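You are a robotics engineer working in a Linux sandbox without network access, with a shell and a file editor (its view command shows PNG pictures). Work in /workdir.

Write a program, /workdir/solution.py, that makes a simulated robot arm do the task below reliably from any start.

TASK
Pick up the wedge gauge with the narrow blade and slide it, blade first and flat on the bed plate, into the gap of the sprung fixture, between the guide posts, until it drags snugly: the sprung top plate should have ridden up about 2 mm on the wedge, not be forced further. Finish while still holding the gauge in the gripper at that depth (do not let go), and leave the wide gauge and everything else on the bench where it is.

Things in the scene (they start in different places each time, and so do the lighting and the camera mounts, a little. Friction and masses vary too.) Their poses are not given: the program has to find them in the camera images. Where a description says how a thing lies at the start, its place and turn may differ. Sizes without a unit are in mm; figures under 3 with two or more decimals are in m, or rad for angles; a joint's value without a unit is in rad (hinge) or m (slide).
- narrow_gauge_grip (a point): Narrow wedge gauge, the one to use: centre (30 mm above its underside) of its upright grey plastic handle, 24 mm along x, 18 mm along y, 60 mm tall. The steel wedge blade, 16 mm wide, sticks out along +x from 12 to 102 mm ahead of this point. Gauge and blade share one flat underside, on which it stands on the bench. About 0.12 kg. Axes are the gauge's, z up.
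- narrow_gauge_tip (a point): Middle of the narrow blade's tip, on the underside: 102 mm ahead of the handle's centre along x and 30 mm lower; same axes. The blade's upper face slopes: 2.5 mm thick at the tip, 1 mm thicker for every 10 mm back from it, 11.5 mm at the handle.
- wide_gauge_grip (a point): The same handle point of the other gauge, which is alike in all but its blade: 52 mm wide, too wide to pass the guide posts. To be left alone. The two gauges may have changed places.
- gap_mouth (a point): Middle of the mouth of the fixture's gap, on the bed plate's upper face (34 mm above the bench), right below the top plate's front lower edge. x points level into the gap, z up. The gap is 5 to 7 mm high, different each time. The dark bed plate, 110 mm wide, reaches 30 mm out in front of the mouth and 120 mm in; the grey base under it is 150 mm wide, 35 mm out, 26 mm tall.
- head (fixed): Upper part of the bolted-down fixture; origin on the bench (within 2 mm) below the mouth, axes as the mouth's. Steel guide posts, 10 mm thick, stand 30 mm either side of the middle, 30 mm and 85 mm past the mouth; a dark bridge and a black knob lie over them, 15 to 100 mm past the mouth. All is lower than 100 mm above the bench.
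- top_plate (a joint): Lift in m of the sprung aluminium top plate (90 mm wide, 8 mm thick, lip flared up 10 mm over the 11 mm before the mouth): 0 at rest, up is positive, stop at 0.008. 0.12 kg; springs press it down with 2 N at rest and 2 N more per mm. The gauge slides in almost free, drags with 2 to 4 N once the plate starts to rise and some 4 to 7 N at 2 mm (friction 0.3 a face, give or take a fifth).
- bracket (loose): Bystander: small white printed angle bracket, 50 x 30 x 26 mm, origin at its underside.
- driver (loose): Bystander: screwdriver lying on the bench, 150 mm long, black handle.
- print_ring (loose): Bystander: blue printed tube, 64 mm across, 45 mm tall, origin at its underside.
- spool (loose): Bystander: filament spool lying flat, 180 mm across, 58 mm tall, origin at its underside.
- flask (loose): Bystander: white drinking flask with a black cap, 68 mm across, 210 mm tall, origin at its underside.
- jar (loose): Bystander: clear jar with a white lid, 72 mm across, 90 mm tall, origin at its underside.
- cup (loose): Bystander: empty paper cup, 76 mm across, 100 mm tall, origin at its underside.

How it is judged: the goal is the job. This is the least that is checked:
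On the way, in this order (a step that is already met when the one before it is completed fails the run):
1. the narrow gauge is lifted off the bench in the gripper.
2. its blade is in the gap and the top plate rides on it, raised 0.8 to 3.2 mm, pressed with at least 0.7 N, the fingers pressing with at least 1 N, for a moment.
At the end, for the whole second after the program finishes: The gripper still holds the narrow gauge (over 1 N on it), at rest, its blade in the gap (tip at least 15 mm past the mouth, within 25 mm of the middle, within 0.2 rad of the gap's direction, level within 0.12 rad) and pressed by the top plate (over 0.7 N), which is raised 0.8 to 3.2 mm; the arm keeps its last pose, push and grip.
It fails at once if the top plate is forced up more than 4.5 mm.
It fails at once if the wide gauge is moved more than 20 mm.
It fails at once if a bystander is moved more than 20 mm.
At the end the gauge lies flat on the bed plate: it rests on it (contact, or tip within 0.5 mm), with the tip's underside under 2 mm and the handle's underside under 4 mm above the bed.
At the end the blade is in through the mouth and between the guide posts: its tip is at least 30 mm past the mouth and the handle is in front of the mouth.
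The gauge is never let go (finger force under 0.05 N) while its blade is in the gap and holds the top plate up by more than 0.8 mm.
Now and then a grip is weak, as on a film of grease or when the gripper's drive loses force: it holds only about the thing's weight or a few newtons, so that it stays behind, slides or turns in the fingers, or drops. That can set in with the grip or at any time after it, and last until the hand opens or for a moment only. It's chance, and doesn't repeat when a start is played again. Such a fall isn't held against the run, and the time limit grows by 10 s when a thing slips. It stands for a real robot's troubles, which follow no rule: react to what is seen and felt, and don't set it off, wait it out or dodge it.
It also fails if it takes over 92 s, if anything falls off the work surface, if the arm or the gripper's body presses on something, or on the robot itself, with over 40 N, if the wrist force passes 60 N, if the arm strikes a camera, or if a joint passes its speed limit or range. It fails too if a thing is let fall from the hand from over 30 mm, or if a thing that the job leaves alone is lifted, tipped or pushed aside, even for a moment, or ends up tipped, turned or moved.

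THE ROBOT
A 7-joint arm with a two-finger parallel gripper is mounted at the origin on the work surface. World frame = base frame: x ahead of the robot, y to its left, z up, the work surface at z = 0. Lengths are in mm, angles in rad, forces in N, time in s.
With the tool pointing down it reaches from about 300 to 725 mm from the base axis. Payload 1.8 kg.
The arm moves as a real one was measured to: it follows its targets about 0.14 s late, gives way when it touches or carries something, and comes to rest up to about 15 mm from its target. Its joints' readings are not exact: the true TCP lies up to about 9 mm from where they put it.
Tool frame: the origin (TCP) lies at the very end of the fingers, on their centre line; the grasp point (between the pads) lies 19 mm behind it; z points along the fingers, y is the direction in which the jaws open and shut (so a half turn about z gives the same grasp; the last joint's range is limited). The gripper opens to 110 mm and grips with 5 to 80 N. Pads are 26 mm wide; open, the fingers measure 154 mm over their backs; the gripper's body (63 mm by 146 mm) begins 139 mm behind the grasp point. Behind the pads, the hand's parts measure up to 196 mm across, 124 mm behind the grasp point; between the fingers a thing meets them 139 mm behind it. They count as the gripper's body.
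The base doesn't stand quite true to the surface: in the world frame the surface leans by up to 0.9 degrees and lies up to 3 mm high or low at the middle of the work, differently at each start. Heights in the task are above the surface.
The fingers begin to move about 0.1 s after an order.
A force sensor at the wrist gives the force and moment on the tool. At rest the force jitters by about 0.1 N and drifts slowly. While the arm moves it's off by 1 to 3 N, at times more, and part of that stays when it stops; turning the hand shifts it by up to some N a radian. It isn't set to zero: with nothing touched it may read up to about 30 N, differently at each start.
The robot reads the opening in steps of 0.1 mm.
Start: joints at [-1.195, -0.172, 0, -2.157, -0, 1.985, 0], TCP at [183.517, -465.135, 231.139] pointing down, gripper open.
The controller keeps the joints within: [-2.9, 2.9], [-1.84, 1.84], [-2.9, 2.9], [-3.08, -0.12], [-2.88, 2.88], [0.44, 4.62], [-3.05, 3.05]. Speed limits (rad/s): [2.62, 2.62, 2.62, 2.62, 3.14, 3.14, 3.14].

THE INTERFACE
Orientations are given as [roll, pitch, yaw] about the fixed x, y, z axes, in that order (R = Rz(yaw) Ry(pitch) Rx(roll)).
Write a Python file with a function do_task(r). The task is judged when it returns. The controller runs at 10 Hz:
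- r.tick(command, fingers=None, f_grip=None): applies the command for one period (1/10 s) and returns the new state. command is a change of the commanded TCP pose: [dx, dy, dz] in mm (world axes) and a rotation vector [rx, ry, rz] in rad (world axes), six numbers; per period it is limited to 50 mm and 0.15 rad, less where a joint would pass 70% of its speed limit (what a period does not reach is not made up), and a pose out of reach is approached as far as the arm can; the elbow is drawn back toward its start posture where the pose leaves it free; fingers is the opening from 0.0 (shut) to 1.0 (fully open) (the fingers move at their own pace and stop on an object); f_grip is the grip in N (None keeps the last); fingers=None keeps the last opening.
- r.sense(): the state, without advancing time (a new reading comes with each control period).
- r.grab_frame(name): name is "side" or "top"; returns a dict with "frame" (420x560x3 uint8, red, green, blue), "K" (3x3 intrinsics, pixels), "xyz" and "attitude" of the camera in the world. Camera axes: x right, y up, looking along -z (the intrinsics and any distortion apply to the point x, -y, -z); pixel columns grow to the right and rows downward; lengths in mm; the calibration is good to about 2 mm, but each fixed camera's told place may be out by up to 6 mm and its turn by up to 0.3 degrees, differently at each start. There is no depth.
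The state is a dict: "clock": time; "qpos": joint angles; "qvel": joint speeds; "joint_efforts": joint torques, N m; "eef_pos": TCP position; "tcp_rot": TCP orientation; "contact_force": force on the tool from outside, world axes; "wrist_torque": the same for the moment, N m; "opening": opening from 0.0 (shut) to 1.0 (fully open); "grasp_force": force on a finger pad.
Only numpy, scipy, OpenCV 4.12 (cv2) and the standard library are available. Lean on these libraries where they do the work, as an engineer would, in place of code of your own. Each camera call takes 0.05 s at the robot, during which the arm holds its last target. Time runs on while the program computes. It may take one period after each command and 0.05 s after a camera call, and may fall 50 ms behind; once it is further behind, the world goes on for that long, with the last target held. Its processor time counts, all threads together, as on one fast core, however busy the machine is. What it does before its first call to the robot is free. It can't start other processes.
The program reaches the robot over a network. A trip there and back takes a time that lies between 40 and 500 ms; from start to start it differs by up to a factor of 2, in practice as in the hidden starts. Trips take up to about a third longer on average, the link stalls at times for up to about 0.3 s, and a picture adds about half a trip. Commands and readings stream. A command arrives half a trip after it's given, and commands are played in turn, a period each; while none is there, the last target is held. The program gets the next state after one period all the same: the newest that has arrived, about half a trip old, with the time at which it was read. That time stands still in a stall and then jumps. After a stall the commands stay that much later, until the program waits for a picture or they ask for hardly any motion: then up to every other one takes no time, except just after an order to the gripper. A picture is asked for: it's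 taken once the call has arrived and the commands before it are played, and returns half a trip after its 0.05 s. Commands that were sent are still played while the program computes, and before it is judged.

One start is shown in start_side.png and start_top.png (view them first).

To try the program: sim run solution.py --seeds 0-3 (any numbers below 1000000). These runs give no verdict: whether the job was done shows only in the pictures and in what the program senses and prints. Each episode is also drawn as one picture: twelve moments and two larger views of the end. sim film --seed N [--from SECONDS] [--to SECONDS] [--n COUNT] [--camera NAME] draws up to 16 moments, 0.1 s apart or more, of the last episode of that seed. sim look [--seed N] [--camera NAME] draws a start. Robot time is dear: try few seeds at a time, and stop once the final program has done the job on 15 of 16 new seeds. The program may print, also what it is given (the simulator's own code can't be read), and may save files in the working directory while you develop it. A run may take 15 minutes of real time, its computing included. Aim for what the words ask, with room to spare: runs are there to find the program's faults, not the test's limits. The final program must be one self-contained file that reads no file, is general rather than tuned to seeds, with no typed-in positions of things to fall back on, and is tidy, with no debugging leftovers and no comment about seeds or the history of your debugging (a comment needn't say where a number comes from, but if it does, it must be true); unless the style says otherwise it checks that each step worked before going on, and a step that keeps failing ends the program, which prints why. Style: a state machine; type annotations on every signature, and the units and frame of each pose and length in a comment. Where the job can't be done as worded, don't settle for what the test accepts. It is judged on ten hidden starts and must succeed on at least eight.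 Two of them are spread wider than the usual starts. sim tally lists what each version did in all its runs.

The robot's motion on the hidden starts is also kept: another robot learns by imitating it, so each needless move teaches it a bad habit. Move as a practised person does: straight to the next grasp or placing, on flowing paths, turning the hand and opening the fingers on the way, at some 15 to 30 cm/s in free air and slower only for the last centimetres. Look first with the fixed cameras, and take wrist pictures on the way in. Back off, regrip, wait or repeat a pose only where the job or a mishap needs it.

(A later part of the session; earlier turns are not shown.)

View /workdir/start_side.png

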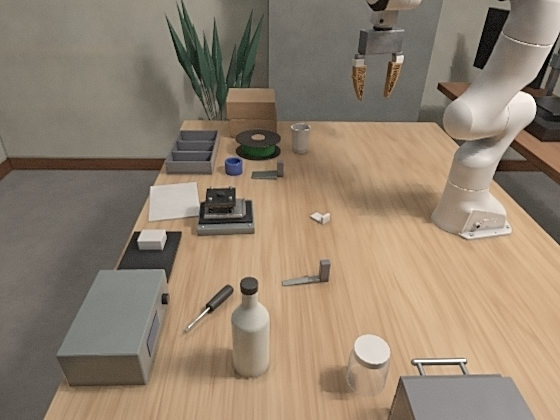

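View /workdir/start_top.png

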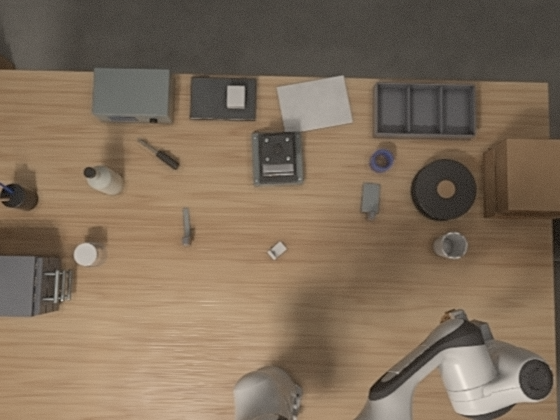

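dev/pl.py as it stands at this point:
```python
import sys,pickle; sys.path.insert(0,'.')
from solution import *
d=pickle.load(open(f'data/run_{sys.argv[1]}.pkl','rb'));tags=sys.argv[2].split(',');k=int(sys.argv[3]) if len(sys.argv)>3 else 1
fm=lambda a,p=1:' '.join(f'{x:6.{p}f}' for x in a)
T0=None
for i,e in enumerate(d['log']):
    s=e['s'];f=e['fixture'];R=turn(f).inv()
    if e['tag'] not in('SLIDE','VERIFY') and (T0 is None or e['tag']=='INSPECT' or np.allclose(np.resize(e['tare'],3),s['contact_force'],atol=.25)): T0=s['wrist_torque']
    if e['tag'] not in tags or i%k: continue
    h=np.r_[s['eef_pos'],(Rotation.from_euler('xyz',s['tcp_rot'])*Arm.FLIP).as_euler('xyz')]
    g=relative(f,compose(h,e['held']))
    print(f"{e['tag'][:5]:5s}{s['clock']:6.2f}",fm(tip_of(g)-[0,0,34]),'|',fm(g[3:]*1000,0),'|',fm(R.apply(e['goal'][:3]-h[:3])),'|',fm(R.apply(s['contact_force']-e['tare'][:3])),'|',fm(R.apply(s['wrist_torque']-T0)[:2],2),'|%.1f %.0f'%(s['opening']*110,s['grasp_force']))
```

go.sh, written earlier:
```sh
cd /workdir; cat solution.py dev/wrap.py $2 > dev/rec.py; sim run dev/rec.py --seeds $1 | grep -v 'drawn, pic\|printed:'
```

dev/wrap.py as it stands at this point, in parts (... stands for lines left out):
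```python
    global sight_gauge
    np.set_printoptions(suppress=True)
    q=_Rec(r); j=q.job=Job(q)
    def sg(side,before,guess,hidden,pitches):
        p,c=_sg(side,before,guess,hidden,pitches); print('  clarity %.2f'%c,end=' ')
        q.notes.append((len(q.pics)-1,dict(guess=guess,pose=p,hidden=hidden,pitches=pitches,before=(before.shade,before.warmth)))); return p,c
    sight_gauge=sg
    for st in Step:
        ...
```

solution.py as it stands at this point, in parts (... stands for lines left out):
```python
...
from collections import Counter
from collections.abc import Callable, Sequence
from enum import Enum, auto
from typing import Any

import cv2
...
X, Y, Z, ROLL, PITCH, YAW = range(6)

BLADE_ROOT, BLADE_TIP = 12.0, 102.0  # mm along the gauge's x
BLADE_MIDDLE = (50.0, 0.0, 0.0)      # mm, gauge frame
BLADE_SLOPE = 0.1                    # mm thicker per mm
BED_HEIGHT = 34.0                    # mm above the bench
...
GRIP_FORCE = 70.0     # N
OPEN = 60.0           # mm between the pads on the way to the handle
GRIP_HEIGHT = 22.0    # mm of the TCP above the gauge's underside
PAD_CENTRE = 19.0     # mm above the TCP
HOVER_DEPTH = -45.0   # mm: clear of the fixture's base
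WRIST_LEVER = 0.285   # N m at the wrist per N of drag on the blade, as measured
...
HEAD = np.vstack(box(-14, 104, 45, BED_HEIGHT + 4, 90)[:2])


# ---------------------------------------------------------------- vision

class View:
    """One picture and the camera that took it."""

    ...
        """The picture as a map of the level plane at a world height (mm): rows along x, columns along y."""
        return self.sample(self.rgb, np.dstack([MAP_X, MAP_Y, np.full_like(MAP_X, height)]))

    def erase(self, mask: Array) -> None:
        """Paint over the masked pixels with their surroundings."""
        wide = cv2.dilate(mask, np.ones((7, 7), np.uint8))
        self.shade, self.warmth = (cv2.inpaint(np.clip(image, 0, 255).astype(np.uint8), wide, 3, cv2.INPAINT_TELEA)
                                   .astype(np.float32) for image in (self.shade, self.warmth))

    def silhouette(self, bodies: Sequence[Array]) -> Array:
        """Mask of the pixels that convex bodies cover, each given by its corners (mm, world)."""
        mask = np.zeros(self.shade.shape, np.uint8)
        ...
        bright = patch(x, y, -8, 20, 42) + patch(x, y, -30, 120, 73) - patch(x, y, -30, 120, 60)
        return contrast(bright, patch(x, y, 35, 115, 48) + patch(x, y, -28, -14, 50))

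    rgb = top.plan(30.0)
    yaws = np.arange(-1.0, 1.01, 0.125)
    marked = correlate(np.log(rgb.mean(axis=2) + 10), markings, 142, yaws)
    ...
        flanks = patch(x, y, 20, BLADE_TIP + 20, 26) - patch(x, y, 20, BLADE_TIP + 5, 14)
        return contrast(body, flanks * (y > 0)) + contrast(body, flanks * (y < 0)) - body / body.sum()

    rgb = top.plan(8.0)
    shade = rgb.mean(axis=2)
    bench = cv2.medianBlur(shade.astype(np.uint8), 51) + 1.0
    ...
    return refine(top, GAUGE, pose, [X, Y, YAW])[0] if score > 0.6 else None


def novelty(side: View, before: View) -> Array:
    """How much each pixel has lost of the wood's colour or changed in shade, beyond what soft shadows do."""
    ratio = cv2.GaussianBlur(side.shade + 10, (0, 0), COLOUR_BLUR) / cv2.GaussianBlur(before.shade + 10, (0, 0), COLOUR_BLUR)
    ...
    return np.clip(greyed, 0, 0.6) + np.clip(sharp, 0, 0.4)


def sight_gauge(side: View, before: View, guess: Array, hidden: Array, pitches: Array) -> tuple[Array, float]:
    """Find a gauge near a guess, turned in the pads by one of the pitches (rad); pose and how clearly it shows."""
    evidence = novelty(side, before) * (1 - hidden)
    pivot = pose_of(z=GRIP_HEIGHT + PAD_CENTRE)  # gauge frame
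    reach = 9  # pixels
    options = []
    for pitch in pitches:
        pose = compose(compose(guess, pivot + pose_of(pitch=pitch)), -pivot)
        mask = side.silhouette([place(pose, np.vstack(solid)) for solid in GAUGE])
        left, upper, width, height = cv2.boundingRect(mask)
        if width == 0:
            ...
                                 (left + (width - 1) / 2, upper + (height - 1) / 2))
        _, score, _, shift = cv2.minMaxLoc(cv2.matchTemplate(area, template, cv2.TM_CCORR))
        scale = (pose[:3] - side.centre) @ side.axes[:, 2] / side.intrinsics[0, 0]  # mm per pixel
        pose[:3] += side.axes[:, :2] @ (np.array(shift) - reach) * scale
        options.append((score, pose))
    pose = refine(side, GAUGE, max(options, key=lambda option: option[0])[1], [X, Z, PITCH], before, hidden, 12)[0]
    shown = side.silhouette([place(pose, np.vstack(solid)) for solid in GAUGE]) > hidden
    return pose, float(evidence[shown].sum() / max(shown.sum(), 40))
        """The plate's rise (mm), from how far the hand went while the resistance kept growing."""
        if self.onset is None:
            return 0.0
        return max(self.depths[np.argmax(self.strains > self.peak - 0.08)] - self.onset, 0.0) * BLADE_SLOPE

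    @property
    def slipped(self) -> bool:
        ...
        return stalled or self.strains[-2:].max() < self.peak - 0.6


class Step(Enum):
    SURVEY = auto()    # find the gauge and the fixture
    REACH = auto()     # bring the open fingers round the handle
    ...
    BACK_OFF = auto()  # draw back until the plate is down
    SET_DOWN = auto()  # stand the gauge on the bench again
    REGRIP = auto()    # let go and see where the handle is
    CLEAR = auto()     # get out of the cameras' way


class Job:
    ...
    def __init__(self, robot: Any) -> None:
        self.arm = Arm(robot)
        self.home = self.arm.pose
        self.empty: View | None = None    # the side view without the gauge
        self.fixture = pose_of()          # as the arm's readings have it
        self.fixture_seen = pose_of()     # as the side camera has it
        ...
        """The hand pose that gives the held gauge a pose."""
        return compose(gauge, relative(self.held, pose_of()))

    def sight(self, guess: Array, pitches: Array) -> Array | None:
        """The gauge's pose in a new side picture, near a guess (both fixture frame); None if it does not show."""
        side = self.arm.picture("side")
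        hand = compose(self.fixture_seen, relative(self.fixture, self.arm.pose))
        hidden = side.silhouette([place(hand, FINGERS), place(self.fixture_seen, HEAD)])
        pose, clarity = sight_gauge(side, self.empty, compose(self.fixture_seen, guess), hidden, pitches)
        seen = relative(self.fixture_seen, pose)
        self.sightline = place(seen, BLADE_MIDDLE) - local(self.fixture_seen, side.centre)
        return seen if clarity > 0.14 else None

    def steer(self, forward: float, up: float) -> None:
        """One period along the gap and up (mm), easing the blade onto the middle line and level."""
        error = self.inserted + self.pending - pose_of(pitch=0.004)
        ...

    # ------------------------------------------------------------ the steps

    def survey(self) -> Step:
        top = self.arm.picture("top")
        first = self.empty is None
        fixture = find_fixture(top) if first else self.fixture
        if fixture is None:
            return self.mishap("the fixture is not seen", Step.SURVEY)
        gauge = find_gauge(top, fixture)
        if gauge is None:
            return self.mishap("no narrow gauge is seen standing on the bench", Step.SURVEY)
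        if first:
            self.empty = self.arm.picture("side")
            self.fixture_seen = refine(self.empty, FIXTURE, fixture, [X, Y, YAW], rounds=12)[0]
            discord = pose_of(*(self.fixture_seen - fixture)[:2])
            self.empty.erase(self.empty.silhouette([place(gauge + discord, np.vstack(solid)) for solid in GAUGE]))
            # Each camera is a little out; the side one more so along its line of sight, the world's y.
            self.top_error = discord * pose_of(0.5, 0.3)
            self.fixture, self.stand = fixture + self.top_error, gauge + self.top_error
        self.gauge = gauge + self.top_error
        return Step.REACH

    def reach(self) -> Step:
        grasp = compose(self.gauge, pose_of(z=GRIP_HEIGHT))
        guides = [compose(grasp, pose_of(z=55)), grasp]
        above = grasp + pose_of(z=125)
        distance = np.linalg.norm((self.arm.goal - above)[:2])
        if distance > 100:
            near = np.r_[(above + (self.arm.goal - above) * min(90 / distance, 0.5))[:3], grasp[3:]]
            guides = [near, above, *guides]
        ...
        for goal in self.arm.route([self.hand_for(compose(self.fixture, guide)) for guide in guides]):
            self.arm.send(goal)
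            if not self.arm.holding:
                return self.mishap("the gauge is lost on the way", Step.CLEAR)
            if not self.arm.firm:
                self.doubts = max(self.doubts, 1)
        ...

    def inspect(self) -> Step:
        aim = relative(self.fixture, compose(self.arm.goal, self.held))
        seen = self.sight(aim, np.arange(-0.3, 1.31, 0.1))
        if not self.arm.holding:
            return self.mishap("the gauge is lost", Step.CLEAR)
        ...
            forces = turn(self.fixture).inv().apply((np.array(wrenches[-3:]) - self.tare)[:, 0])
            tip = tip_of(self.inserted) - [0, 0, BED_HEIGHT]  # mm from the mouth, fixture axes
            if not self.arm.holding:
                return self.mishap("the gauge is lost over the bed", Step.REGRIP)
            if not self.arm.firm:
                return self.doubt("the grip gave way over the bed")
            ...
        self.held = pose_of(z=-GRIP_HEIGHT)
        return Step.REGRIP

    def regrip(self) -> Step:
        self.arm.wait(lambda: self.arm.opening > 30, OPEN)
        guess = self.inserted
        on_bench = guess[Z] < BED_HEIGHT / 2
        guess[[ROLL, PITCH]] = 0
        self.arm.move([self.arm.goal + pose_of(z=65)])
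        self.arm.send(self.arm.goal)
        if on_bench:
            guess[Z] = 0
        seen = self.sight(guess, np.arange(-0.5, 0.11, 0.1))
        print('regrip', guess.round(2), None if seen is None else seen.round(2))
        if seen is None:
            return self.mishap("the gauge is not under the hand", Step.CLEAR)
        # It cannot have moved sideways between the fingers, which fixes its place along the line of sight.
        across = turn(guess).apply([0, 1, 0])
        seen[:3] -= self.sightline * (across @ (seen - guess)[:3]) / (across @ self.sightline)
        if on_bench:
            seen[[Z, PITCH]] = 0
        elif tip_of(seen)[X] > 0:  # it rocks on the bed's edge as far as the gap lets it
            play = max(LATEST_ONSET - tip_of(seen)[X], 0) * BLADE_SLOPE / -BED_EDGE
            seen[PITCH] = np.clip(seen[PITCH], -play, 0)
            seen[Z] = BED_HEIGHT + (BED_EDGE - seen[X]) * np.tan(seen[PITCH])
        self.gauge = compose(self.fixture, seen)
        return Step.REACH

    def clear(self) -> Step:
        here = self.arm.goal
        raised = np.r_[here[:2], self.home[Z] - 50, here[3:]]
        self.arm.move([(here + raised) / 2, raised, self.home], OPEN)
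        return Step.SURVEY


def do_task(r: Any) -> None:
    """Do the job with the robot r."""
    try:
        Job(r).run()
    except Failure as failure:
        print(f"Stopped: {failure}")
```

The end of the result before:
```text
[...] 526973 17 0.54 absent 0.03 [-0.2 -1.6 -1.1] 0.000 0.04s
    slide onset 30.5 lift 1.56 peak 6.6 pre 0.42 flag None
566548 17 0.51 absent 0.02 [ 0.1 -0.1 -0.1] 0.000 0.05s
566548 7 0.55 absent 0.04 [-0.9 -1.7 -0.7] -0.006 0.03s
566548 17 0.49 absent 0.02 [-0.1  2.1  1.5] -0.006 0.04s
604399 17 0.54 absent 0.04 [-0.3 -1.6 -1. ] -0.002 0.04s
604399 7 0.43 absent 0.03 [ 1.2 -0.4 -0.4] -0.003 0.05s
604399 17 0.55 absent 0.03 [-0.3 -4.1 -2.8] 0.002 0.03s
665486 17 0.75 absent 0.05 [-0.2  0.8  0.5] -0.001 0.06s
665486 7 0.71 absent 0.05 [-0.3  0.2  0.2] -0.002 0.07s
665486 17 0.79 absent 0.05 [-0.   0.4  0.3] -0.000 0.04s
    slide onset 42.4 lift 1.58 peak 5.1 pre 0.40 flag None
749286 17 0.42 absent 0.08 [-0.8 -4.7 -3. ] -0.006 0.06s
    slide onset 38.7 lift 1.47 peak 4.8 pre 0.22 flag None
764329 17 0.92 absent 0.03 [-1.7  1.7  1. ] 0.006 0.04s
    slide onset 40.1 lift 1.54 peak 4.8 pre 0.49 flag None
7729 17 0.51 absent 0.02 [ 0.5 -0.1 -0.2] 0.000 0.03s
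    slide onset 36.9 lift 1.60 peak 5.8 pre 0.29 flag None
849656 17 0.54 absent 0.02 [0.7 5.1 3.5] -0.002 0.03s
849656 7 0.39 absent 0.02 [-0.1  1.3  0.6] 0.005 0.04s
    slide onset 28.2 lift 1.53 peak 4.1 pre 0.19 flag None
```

```bash
cd /workdir; python - <<'E'
s=open('solution.py').read()
def rep(a,b):
    global s
    assert s.count(a)==1,a
    s=s.replace(a,b)
rep('clarity > 0.14','clarity > 0.22')
rep('''        return max(self.depths[np.argmax(self.strains > self.peak - 0.08)] - self.onset, 0.0) * BLADE_SLOPE
''','''        end = np.argmax(self.strains > self.peak - 0.08)
        slack = self.strains < np.maximum.accumulate(self.strains) - 0.5
        lost = np.diff(self.depths)[:end] @ slack[1:end + 1]
        return float(max(self.depths[end] - lost - self.onset, 0.0) * BLADE_SLOPE)
''')
open('solution.py','w').write(s)
E
cat > dev/fault.py <<'E'

_st=dict(n=None,done=False)
def FAULT(q,c,f,g):
    j=q.job
    if f is not None: q.f=f
    if g is not None: q.g=g
    if _st['n'] is None and TRIG(q,j): _st['n']=0; print('   FAULT on at %.1f'%j.arm.state['clock'])
    if _st['n'] is not None and not _st['done']:
        _st['n']+=1
        if q.f>0.2: _st['done']=True
        elif _st['n']<=DUR:
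            s=dict(q.r.tick(c,GAP/110,5.))
            if MASK and s['opening']*110>12: s['grasp_force']=70.
            return s
    s=dict(q.r.tick(c,q.f,q.g))
    if MASK and _st['n'] is not None and _st['n']<DUR+10 and not _st['done'] and s['opening']*110>12: s['grasp_force']=70.
    return s
E
mk(){ (cat dev/fault.py; echo "TRIG=lambda q,j:$2"; echo "DUR,GAP,MASK=$3") > dev/f_$1.py; }
mk carry "q.tag=='CARRY' and len(q.log)-q.n0>9" "4,24,False"
mk land "q.tag=='LAND' and j.depth>-20" "4,24,False"
mk slide "q.tag=='SLIDE' and j.trace.onset is not None" "999,17.8,True"
bash dev/go.sh 14-15 dev/f_carry.py; bash dev/go.sh 16 dev/f_land.py;  bash dev/go.sh 11 dev/f_slide.py; ls -t pics | head -4
```

```text
seed 14: ran (47.29 s, 1.97 s of it while the program computed)
  peaks (forces smoothed over 0.04 s; joint_speed as a share of its limit): {'wrist_N': 6.25, 'joint_speed': 0.29}
       FAULT on at 7.5
    8.1 s: the gauge is lost on the way; next CLEAR
    16.6 s: the fingers missed the handle; next CLEAR
    25.2 s: the fingers missed the handle; next CLEAR
    33.8 s: the fingers missed the handle; next CLEAR
    42.3 s: the fingers missed the handle; next CLEAR
    Stopped: SURVEY was tried 5 times and the job is still not done
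    log 667915 lag 7.0 end [-511.26  -277.221  201.221    0.016   -0.013   -1.286] [ 1.9  0.8 -1.5]
seed 15: ran (54.47 s, 2.02 s of it while the program computed)
  peaks (forces smoothed over 0.04 s; joint_speed as a share of its limit): {'wrist_N': 7.93, 'joint_speed': 0.34}
       FAULT on at 8.9
    9.8 s: the gauge is lost on the way; next CLEAR
    19.4 s: the fingers missed the handle; next CLEAR
    29.2 s: the fingers missed the handle; next CLEAR
    39.0 s: the fingers missed the handle; next CLEAR
    48.8 s: the fingers missed the handle; next CLEAR
    Stopped: SURVEY was tried 5 times and the job is still not done
    log 520208 lag 7.5 end [-214.779 -649.561  204.49     0.005   -0.022   -0.773] [-2.5 -0.5  2. ]
2 run
seed 16: ran (27.02 s, 1.77 s of it while the program computed)
  peaks (forces smoothed over 0.04 s; joint_speed as a share of its limit): {'wrist_N': 10.6, 'joint_speed': 0.28}
      clarity 0.71 inspect [ -1.9 -13.8   0. ] 0.01 0
       FAULT on at 11.0
    11.5 s: the grip gave way over the bed; next CARRY
    11.8 s: the gauge is lost on the way; next CLEAR
    19.6 s: the fingers missed the handle; next CLEAR
    23.5 s: no narrow gauge is seen standing on the bench; next SURVEY
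    24.5 s: no narrow gauge is seen standing on the bench; next SURVEY
    25.3 s: no narrow gauge is seen standing on the bench; next SURVEY
    Stopped: SURVEY was tried 5 times and the job is still not done
    log 118368 lag 7.1 end [-328.388 -421.839  204.939   -0.009   -0.02    -1.065] [ 0.  -0.3  1.6]
1 run
seed 11: ran (18.44 s, 1.23 s of it while the program computed)
  peaks (forces smoothed over 0.04 s; joint_speed as a share of its limit): {'wrist_N': 6.62, 'joint_speed': 0.25}
      clarity 0.54 inspect [  2.8 -13.5   0. ] -0.006 0
    land -1.3
       FAULT on at 14.4
    Snug: plate lift 1.5 mm, drag 4.5 N, hand at depth 48 mm
    log 82497 lag 6.7 end [-53.653  -1.96   32.967  -0.008   0.011   0.001] [-3.1 -0.1  1.4]
1 run
film_40_11.png
film_39_16.png
film_38_15.png
film_38_14.png
```

```bash
cd /workdir; python dev/pl.py 82497 SLIDE,VERIFY | tail -36; python - <<'E'
import pickle,cv2,numpy as np
rows=[]
for n in ('667915','520208','118368'):
    d=pickle.load(open(f'data/run_{n}.pkl','rb'));T=[p for p in d['pics'] if p['xyz'][2]>1000]
    rows.append(np.hstack([cv2.resize(p['frame'][150:290,160:420,::-1],None,fx=3,fy=3,interpolation=2) for p in T[1:3]]))
cv2.imwrite('pics/a.png',np.vstack(rows))
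E
sim film --seed 16 --from 10.8 --to 20 --n 12
```

View /workdir/pics/a.png

```text
picture: /workdir/pics/part_0_16.png
Traceback (most recent call last):
  File "/workdir/dev/pl.py", line 12, in <module>
    print(f"{e['tag'][:5]:5s}{s['clock']:6.2f}",fm(tip_of(g)-[0,0,34]),'|',fm(g[3:]*1000,0),'|',fm(R.apply(e['goal'][:3]-h[:3])),'|',fm(R.apply(s['contact_force']-e['tare'][:3])),'|',fm(R.apply(s['wrist_torque']-T0)[:2],2),'|%.1f %.0f'%(s['opening']*110,s['grasp_force']))
                                                                                                                                     ~~^^^^^^^^^^^^^^^^^^^^^^^^^^^^^^^^^^^^^^^^^^^
  File "/workdir/dev/pl.py", line 4, in <lambda>
    fm=lambda a,p=1:' '.join(f'{x:6.{p}f}' for x in a)
                    ~~~~~~~~^^^^^^^^^^^^^^^^^^^^^^^^^^
  File "/workdir/dev/pl.py", line 4, in <genexpr>
    fm=lambda a,p=1:' '.join(f'{x:6.{p}f}' for x in a)
                               ^^^^^^^^^^
TypeError: unsupported format string passed to numpy.ndarray.__format__
```

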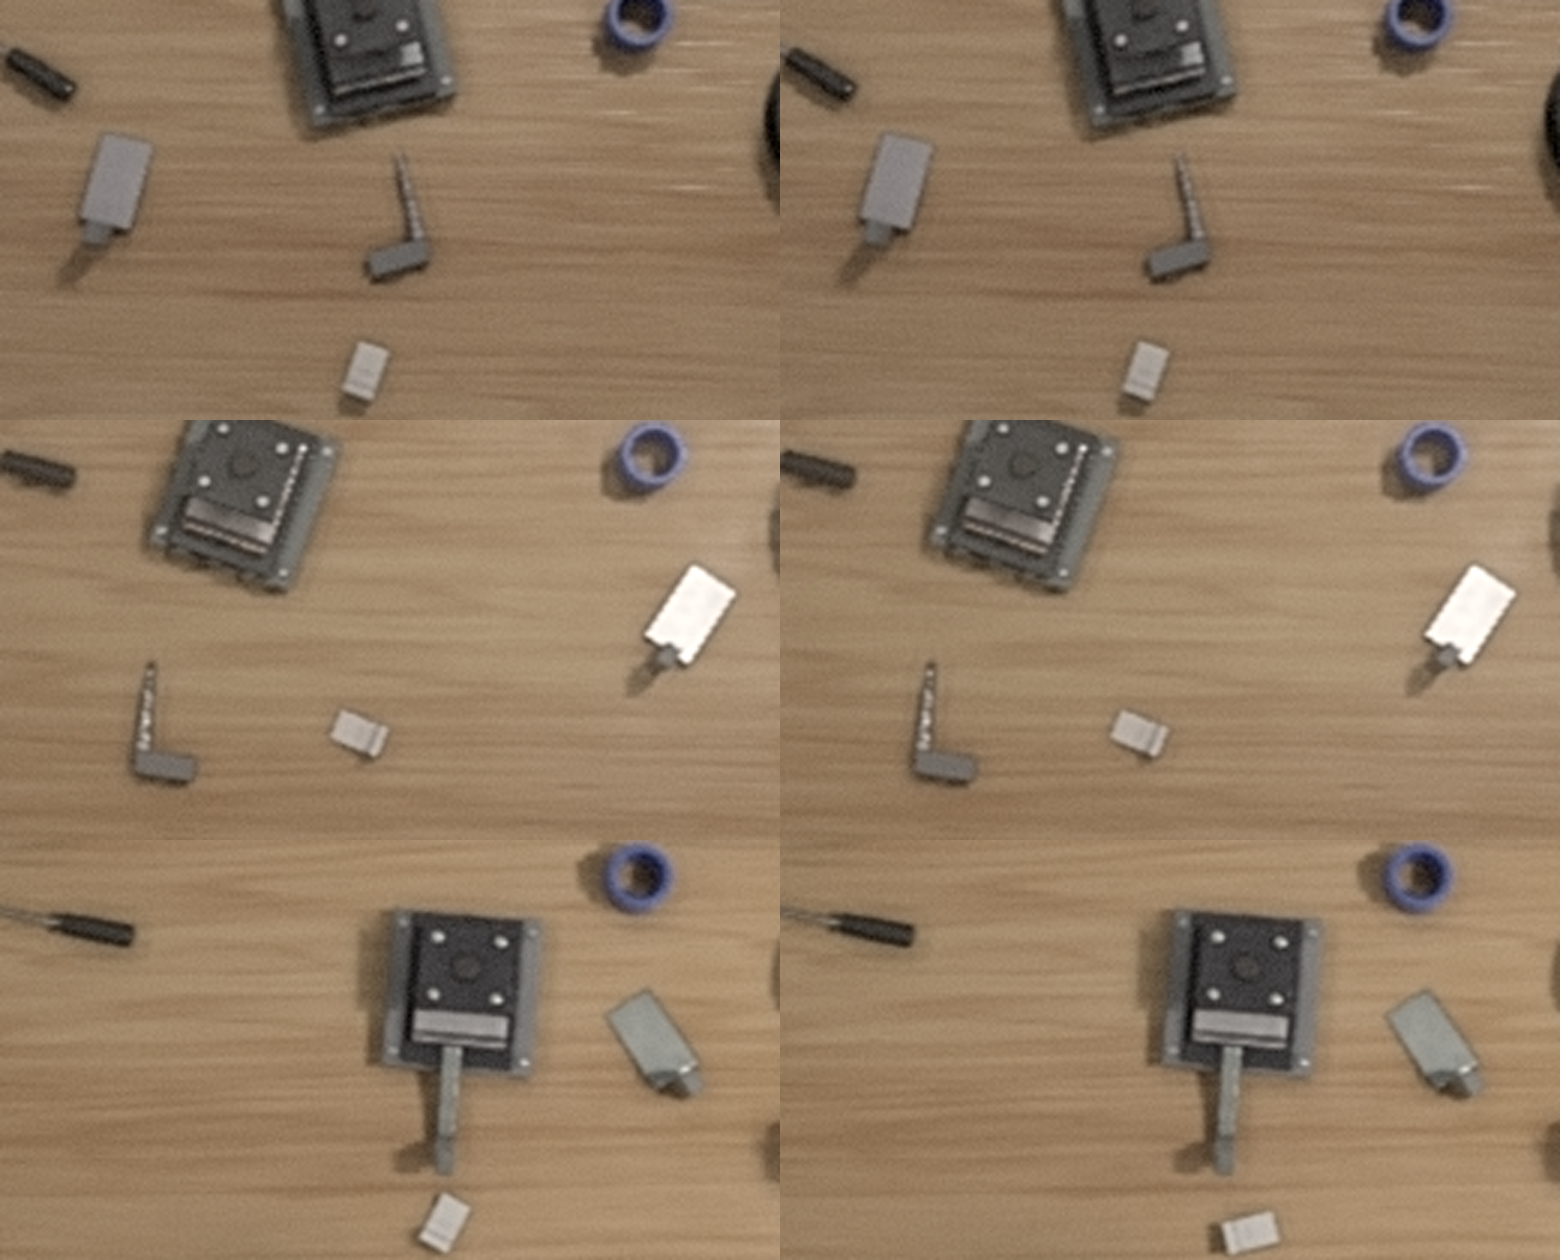

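```bash
cd /workdir; sed -i "s/e\['tare'\]\[:3\]/np.ravel(e['tare'])[:3]/" dev/pl.py; python dev/pl.py 82497 SLIDE,VERIFY | tail -28; python - <<'E'
s=open('solution.py').read()
def rep(a,b):
    global s
    assert s.count(a)==1,a
    s=s.replace(a,b)
def cut(a,b,new):
    global s
    i=s.index(a);j=s.index(b,i);s=s[:i]+new+s[j:]
cut('    def erase(','    def silhouette','''    def erase(self, gauge: Array) -> None:
        """Paint over the gauge at a pose with its surroundings."""
        mask = cv2.dilate(self.silhouette(gauge_corners(gauge)), np.ones((7, 7), np.uint8))
        self.shade, self.warmth = (cv2.inpaint(np.clip(image, 0, 255).astype(np.uint8), mask, 3, cv2.INPAINT_TELEA)
                                   .astype(np.float32) for image in (self.shade, self.warmth))

''')
cut('    def plan(','    def erase','''    def plan(self, image: Array, height: float) -> Array:
        """An image of this view as a map of the level plane at a world height (mm)."""
        return self.sample(image, np.dstack([MAP_X, MAP_Y, np.full_like(MAP_X, height)]))

''')
rep('top.plan(30.0)','top.plan(top.rgb, 30.0)');rep('top.plan(8.0)','top.plan(top.rgb, 8.0)')
rep('''

# ---------------------------------------------------------------- vision''','''

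def gauge_corners(pose: Array) -> list[Array]:
    """The corners (mm) of the blade and of the handle of a gauge at a pose."""
    return [place(pose, np.vstack(solid)) for solid in GAUGE]


# ---------------------------------------------------------------- vision''')
s=s.replace('side.silhouette([place(pose, np.vstack(solid)) for solid in GAUGE])','side.silhouette(gauge_corners(pose))')
cut('def novelty(','def sight_gauge','''def novelty(view: View, before: View) -> Array:
    """How much each pixel has lost of the wood's colour or changed in shade, beyond what soft shadows do."""
    ratio = (view.shade + 10) / (before.shade + 10)
    dimming = np.minimum(cv2.GaussianBlur(ratio, (0, 0), COLOUR_BLUR), 1)
    greyed = (before.warmth * dimming - view.warmth) / np.median(before.warmth[::4, ::4])
    shaded = np.clip(128 + 100 * np.log(ratio), 0, 255).astype(np.uint8)
    sharp = cv2.absdiff(shaded, cv2.medianBlur(shaded, 31)).astype(np.float32) / 100
    return np.clip(greyed, 0, 0.6) + np.clip(sharp, 0, 0.4)


def find_fallen_gauge(top: View, before: View) -> Array | None:
    """The pose of the one new thing on the bench: the gauge, upright or on either side."""
    def outline(side: int, x: Array, y: Array) -> Array:
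        if side == 0:
            body = patch(x, y, -12, BLADE_TIP, 9)
        else:
            body = np.maximum(patch(x, y + 30 * side, -12, 12, 30), patch(x, y + 4 * side, 12, BLADE_TIP - 10, 4))
        kernel = contrast(body, patch(x, y, -35, BLADE_TIP + 10, 70) - body)
        return kernel / np.linalg.norm(kernel)

    evidence = top.plan(novelty(top, before), 12.0)
    yaws = np.arange(-1.5, 1.51, 0.125)
    options = {side: best_pose(correlate(evidence, partial(outline, side), 133, yaws), yaws) for side in (-1, 0, 1)}
    side = max(options, key=lambda key: options[key][1])
    pose, score = options[side]
    print('fallen', {k: (v[0].round(2), round(v[1], 2)) for k, v in options.items()})
    pose += pose_of(z=HANDLE_HALF_WIDTH * abs(side), roll=side * np.pi / 2)
    return refine(top, GAUGE, pose, [X, Y, YAW], before)[0] if score > 3.0 else None


''')
cut('def sight_gauge(','    reach = 9','''def sight_gauge(side: View, before: View, guesses: Sequence[Array], hidden: Array) -> tuple[Array, float]:
    """Find the gauge near one of several guessed poses; returns its pose and how clearly it shows (0 to 1)."""
    evidence = novelty(side, before) * (1 - hidden)
''')
rep('''    for pitch in pitches:
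        pose = compose(compose(guess, pivot + pose_of(pitch=pitch)), -pivot)
''','''    for pose in guesses:
''')
rep('''        pose[:3] += side.axes[:, :2] @ (np.array(shift) - reach) * scale
        options.append((score, pose))''','''        options.append((score, pose + pose_of(*side.axes[:, :2] @ (np.array(shift) - reach) * scale)))''')
rep('from typing','from functools import partial\nfrom typing')
rep('BLADE_MIDDLE =','HANDLE_HALF_WIDTH = 9.0              # mm along the gauge\'s y\nBLADE_MIDDLE =')
rep('def sight(self, guess: Array, pitches: Array)','def sight(self, guesses: Sequence[Array])')
rep('near a guess (both fixture frame)','near a guess (all fixture frame)')
rep('''self.empty, compose(self.fixture_seen, guess), hidden, pitches)''','''self.empty["side"], [compose(self.fixture_seen, g) for g in guesses], hidden)''')
rep('''        self.empty: View | None = None    # the side view without the gauge''','''        self.empty: dict[str, View] = {}  # each camera's first picture, with the gauge painted out''')
cut('    def survey(','    def reach(','''    def survey(self) -> Step:
        top, side = self.arm.picture("top"), self.arm.picture("side")
        fixture = find_fixture(top)
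        if fixture is None:
            return self.mishap("the fixture is not seen", Step.SURVEY)
        gauge = find_gauge(top, fixture)
        if gauge is None:
            return self.mishap("the narrow gauge is not seen", Step.SURVEY)
        self.fixture_seen = refine(side, FIXTURE, fixture, [X, Y, YAW], rounds=12)[0]
        discord = pose_of(*(self.fixture_seen - fixture)[:2])
        top.erase(gauge)
        side.erase(gauge + discord)
        self.empty = {"top": top, "side": side}
        # Each camera is a little out; the side one more so along its line of sight, the world's y.
        self.top_error = discord * pose_of(0.5, 0.3)
        self.fixture = fixture + self.top_error
        self.gauge = self.stand = gauge + self.top_error
        return Step.REACH

''')
cut('    def reach(','    def grip(','''    def reach(self) -> Step:
        self.approach(compose(self.gauge, pose_of(z=GRIP_HEIGHT)), OPEN)
        self.arm.send(self.arm.goal)
        return Step.GRIP

''')
rep('''    def steer(''','''    def approach(self, grasp: Array, opening: float) -> None:
        """Sweep over everything low on the bench and come down on a hand pose, opening (mm) on the way."""
        guides = [compose(grasp, pose_of(z=55)), grasp]
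        above = grasp + pose_of(z=125)
        distance = np.linalg.norm((self.arm.goal - above)[:2])
        if distance > 100:
            near = np.r_[(above + (self.arm.goal - above) * min(90 / distance, 0.5))[:3], grasp[3:]]
            guides = [near, above, *guides]
        self.arm.move(guides, opening)

    def steer(''')
rep('''        seen = self.sight(aim, np.arange(-0.3, 1.31, 0.1))''','''        pads = pose_of(z=GRIP_HEIGHT + PAD_CENTRE)  # gauge frame
        seen = self.sight([compose(compose(aim, pads + pose_of(pitch=pitch)), -pads)
                           for pitch in np.arange(-0.3, 1.31, 0.1)])''')
rep('"the gauge is lost on the way", Step.CLEAR)','"the gauge is lost on the way", Step.CLEAR)')
rep('"the gauge is lost over the bed", Step.REGRIP)','"the gauge is lost over the bed", Step.CLEAR)')
cut('    def regrip(','def do_task','''    def regrip(self) -> Step:
        self.arm.wait(lambda: self.arm.opening > 30, OPEN)
        guess = self.inserted
        on_bench = guess[Z] < BED_HEIGHT / 2
        guess[[Z, ROLL, PITCH]] = 0.0 if on_bench else BED_HEIGHT, 0.0, 0.0
        self.arm.move([self.arm.goal + pose_of(z=65)])
        self.arm.send(self.arm.goal)
        seen = self.sight([guess])
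        print('regrip', guess.round(2), None if seen is None else seen.round(2))
        if seen is None or abs(seen[PITCH]) > 0.25:
            return self.mishap("the gauge is not standing under the hand", Step.CLEAR)
        # It cannot have moved sideways between the fingers, which fixes its place along the line of sight.
        across = turn(guess).apply([0, 1, 0])
        seen[:3] -= self.sightline * (across @ (seen - guess)[:3]) / (across @ self.sightline)
        self.gauge = compose(self.fixture, settled(seen))
        return Step.REACH

    def clear(self) -> Step:
        here = self.arm.goal
        raised = np.r_[here[:2], self.home[Z] - 50, here[3:]]
        self.arm.move([(here + raised) / 2, raised, self.home], OPEN)
        gauge = find_fallen_gauge(self.arm.picture("top"), self.empty["top"])
        if gauge is None:
            raise Failure("the gauge is not seen on the bench")
        self.gauge = gauge + self.top_error
        if gauge[ROLL] != 0:
            return self.mishap("the gauge lies on its side", Step.STAND_UP)
        self.gauge = compose(self.fixture, settled(relative(self.fixture, self.gauge)))
        print('settled', relative(self.fixture, self.gauge).round(2))
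        return Step.REACH

    def stand_up(self) -> Step:
        """Pinch the handle's top lightly, as a hinge, and swing it up about the gauge's lower edge."""
        pinch = place(self.gauge, [0, 0, PINCH_HEIGHT])
        outward = turn(self.gauge).apply([0, 0, 1])  # level, from the underside to the handle's top
        yaw = self.gauge[YAW] - np.pi / 2 * np.sign(self.gauge[YAW] - np.arctan2(pinch[Y], pinch[X]))
        self.approach(pose_of(pinch[X], pinch[Y], 14, yaw=yaw), 50.0)
        forces = []
        for _ in range(45):
            self.arm.send(self.arm.goal - pose_of(z=1.0))
            forces.append(self.arm.wrench[0, Z])
            if len(forces) > self.arm.lag + 2 and min(forces[-2:]) > np.median(forces) + 2.5:
                break
        else:
            return self.mishap("the bench was not felt", Step.CLEAR)
        start = np.r_[self.arm.goal[:2], self.arm.pose[Z] + 2, self.arm.goal[3:]]
        self.arm.move([start])
        if not self.arm.wait(lambda: self.arm.state["grasp_force"] > HINGE_FORCE / 2, 0.0, HINGE_FORCE):
            return self.mishap("the fingers missed the handle", Step.CLEAR)
        for angle in np.linspace(0, 1.75, 18):
            along = PINCH_HEIGHT * (np.cos(angle) - 1) - HANDLE_HALF_WIDTH * np.sin(angle)
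            up = PINCH_HEIGHT * np.sin(angle) + HANDLE_HALF_WIDTH * (np.cos(angle) - 1)
            self.arm.send(start + pose_of(*outward[:2] * along, up))
        self.arm.send(self.arm.goal)
        self.arm.wait(lambda: self.arm.opening > 40, 50.0)
        return Step.CLEAR


''')
rep('''class Step(Enum):''','''def settled(gauge: Array) -> Array:
    """How a loose, upright gauge rests at a place: on the bench, against the bed's edge or in the gap (fixture frame)."""
    gauge = gauge * pose_of(1, 1, yaw=1)
    depth, across, _ = tip_of(gauge)
    overhang = BED_EDGE - gauge[X]  # mm from the handle's centre to the bed's edge
    if depth < BED_EDGE or abs(across) > 55:
        return gauge
    if depth < 3:
        pitch = -np.arctan2(BED_HEIGHT, overhang + BLADE_ROOT)
    else:  # it rocks on the edge as far as a gap of middling height lets it
        pitch = -max(LATEST_ONSET - 10 - depth, 0) * BLADE_SLOPE / -BED_EDGE
    return gauge + pose_of(z=BED_HEIGHT + overhang * np.tan(pitch), pitch=pitch)


class Step(Enum):''')
rep('''    CLEAR = auto()     # get out of the cameras' way
''','''    CLEAR = auto()     # get out of the top camera's way and look for the gauge
    STAND_UP = auto()  # right a gauge that has toppled
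''')
rep('''PAD_CENTRE =''','''HINGE_FORCE = 6.0     # N: a grip that holds the gauge but lets it turn
PINCH_HEIGHT = 48.0   # mm above the gauge's underside, where a toppled gauge is taken
PAD_CENTRE =''')
rep('0.0, 8.0)','0.0, HINGE_FORCE)')
open('solution.py','w').write(s)
w=open('dev/wrap.py').read()
w=w.replace('def sg(side,before,guess,hidden,pitches)','def sg(side,before,guesses,hidden)').replace('_sg(side,before,guess,hidden,pitches)','_sg(side,before,guesses,hidden)').replace('guess=guess,','guess=guesses[min(3,len(guesses)-1)],').replace('pitches=pitches','pitches=guesses')
open('dev/wrap.py','w').write(w)
E
cat > dev/t17.py <<'E'
import sys,pickle,time; sys.path.insert(0,'.')
from solution import *
np.set_printoptions(suppress=True,precision=2)
for n in ('667915','520208','118368','849656','604399'):
    d=pickle.load(open(f'data/run_{n}.pkl','rb'));T=[View(p) for p in d['pics'] if p['xyz'][2]>1000]
    f=find_fixture(T[0]);g=find_gauge(T[0],f);T[0].erase(g);t=time.process_time()
    p=find_fallen_gauge(T[1],T[0]);print(n,p,None if p is None else settled(relative(f,p)),time.process_time()-t)
E
OPENBLAS_NUM_THREADS=1 python dev/t17.py
```

```text
SLIDE 14.05   27.1    0.1    0.2 |      1     -0    -14 |    9.9   -1.6   -1.0 |   -1.6    0.3    3.2 |   0.07   0.32 |15.7 70
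SLIDE 14.14   27.5    0.0    0.1 |     -0      2    -12 |   10.9   -1.5   -1.1 |   -1.9    0.3    2.9 |   0.05   0.45 |15.7 70
SLIDE 14.25   27.6    0.1   -0.1 |     -2      4    -10 |   12.2   -1.4   -0.7 |   -2.4    0.4    3.0 |   0.04   0.58 |15.7 70
SLIDE 14.34   27.7    0.1   -0.1 |     -2      5     -9 |   13.4   -1.3   -0.6 |   -3.0    0.5    3.1 |   0.04   0.64 |15.7 70
SLIDE 14.43   28.1    0.0   -0.1 |     -3      6     -7 |   14.4   -1.2   -0.5 |   -3.0    0.4    2.9 |   0.06   0.66 |15.7 70
SLIDE 14.52   28.9   -0.0   -0.1 |     -4      7     -6 |   15.0   -1.1   -0.4 |   -2.8    0.0    2.9 |   0.07   0.68 |15.7 70
SLIDE 14.63   30.1   -0.2   -0.1 |     -4      8     -5 |   15.1   -0.8   -0.4 |   -2.8    0.4    3.1 |   0.07   0.72 |15.7 70
SLIDE 14.68   30.6   -0.2   -0.1 |     -4      8     -4 |   16.0   -0.8   -0.3 |   -3.3    0.3    3.3 |   0.08   0.74 |15.7 70
SLIDE 14.77   31.6   -0.3   -0.1 |     -5      8     -4 |   16.4   -0.6   -0.3 |   -3.2    0.4    3.0 |   0.08   0.76 |15.7 70
SLIDE 14.94   32.9   -1.5   -0.9 |     -6     11     -4 |   16.4    0.5    0.5 |   -3.4    0.3    4.9 |   0.05   1.15 |17.7 70
SLIDE 15.04   33.9   -1.7   -1.0 |     -7     12     -3 |   16.8    0.8    0.7 |   -3.3   -0.4    3.3 |  -0.01   1.05 |17.8 70
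SLIDE 15.11   34.5   -1.9   -1.1 |     -7     12     -3 |   17.6    1.2    1.4 |   -3.0    0.1    2.6 |   0.03   1.02 |17.8 70
SLIDE 15.11   34.5   -1.9   -1.1 |     -7     12     -3 |   19.0    1.4    1.6 |   -3.0    0.1    2.6 |   0.03   1.02 |17.8 70
SLIDE 15.33   36.9   -2.1   -1.7 |     -8     13     -2 |   18.0    1.8    2.0 |   -3.1    0.3    2.0 |   0.04   1.07 |17.9 70
SLIDE 15.41   37.8   -2.1   -1.8 |     -8     13     -1 |   18.5    2.1    2.1 |   -3.4    0.2    2.2 |   0.04   1.08 |17.9 70
SLIDE 15.50   38.8   -2.1   -1.8 |     -8     13     -1 |   18.9    2.3    1.9 |   -3.5   -0.0    1.9 |   0.05   1.08 |17.9 70
SLIDE 15.63   40.2   -2.1   -1.7 |     -8     13     -0 |   18.8    2.5    1.9 |   -3.0    0.5    2.3 |   0.03   1.15 |17.9 70
SLIDE 15.73   41.2   -2.0   -1.7 |     -8     13      0 |   18.7    2.6    1.8 |   -3.5   -0.1    2.6 |   0.03   1.19 |17.9 70
SLIDE 15.82   42.2   -1.9   -1.7 |     -8     13      0 |   18.5    2.7    1.9 |   -3.8   -0.0    2.4 |   0.02   1.24 |17.9 70
VERIF 15.93   43.4   -1.9   -1.6 |     -8     13      1 |   17.8    2.8    2.1 |   -3.8    0.1    2.1 |   0.01   1.30 |17.9 70
VERIF 16.03   44.5   -1.9   -1.7 |     -8     12      1 |   16.7    2.8    2.3 |   -3.4    0.5    1.9 |   0.04   1.17 |17.9 70
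VERIF 16.13   45.8   -1.8   -1.9 |     -8     12      1 |   15.4    2.8    2.5 |   -3.4   -0.1    1.7 |   0.02   1.16 |17.9 70
VERIF 16.24   46.9   -1.9   -2.0 |     -8     11      1 |   14.3    2.8    2.7 |   -2.9   -0.2    1.3 |   0.03   1.11 |17.9 70
VERIF 16.30   47.4   -1.8   -2.1 |     -8     11      1 |   13.8    2.8    2.7 |   -3.1   -0.3    1.6 |   0.03   1.09 |17.9 70
VERIF 16.44   48.1   -1.8   -2.1 |     -8     11      1 |   13.1    2.8    2.8 |   -3.3    0.1    1.5 |   0.03   1.06 |17.9 70
VERIF 16.54   48.3   -1.8   -2.1 |     -8     11      1 |   12.9    2.8    2.8 |   -3.3   -0.2    1.5 |   0.02   1.06 |17.9 70
VERIF 16.64   48.3   -1.8   -2.1 |     -8     11      1 |   12.9    2.8    2.8 |   -3.3    0.2    1.5 |   0.02   1.06 |17.9 70
VERIF 16.75   48.3   -1.8   -2.1 |     -8     11      1 |   12.9    2.8    2.8 |   -3.1   -0.1    1.4 |   0.02   1.06 |17.9 70
fallen {-1: (array([459.  , -69.  ,   0.  ,   0.  ,   0.  ,   0.25]), 8.76), 0: (array([453.  , -60.  ,   0.  ,   0.  ,   0.  ,   0.12]), 7.12), 1: (array([441. , -57. ,   0. ,   0. ,   0. ,   1.5]), 7.09)}
667915 [464.24 -72.66   9.    -1.57   0.     0.31] [-180.03   -9.34    0.     -0.      0.      0.06] 0.44940438699999996
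fallen {-1: (array([363. , 228. ,   0. ,   0. ,   0. ,  -1.5]), 7.26), 0: (array([369., 228.,   0.,   0.,   0.,   0.]), 7.28), 1: (array([375.  , 240.  ,   0.  ,   0.  ,   0.  ,  -0.12]), 8.74)}
520208 [377.   239.39   9.     1.57   0.    -0.12] [-246.85   11.96    0.      0.      0.      0.2 ] 0.42346898600000005
fallen {-1: (array([411. , -75. ,   0. ,   0. ,   0. ,  -1.5]), 6.46), 0: (array([417., -75.,   0.,   0.,   0.,   0.]), 8.68), 1: (array([417. , -72. ,   0. ,   0. ,   0. ,   1.5]), 7.07)}
118368 [423.71 -73.     0.     0.     0.    -0.09] [-124.3     4.38    3.84    0.     -0.31    0.01] 0.43551555499999983
fallen {-1: (array([561.  ,  60.  ,   0.  ,   0.  ,   0.  ,   1.12]), 4.93), 0: (array([483.  ,  93.  ,   0.  ,   0.  ,   0.  ,  -0.38]), 4.59), 1: (array([504.  ,  84.  ,   0.  ,   0.  ,   0.  ,   1.25]), 4.91)}
849656 [564.7   60.52   9.    -1.57   0.     1.13] [-12.6   11.86   0.    -0.    -0.     1.45] 0.4504803040000005
fallen {-1: (array([ 531.  , -381.  ,    0.  ,    0.  ,    0.  ,    1.25]), 6.32), 0: (array([ 441.  , -357.  ,    0.  ,    0.  ,    0.  ,   -0.25]), 9.07), 1: (array([ 432. , -360. ,    0. ,    0. ,    0. ,    1.5]), 6.74)}
604399 [ 442.17 -350.25    0.      0.      0.     -0.36] [-254.23 -407.8     0.      0.      0.     -0.57] 0.4472783850000006
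```

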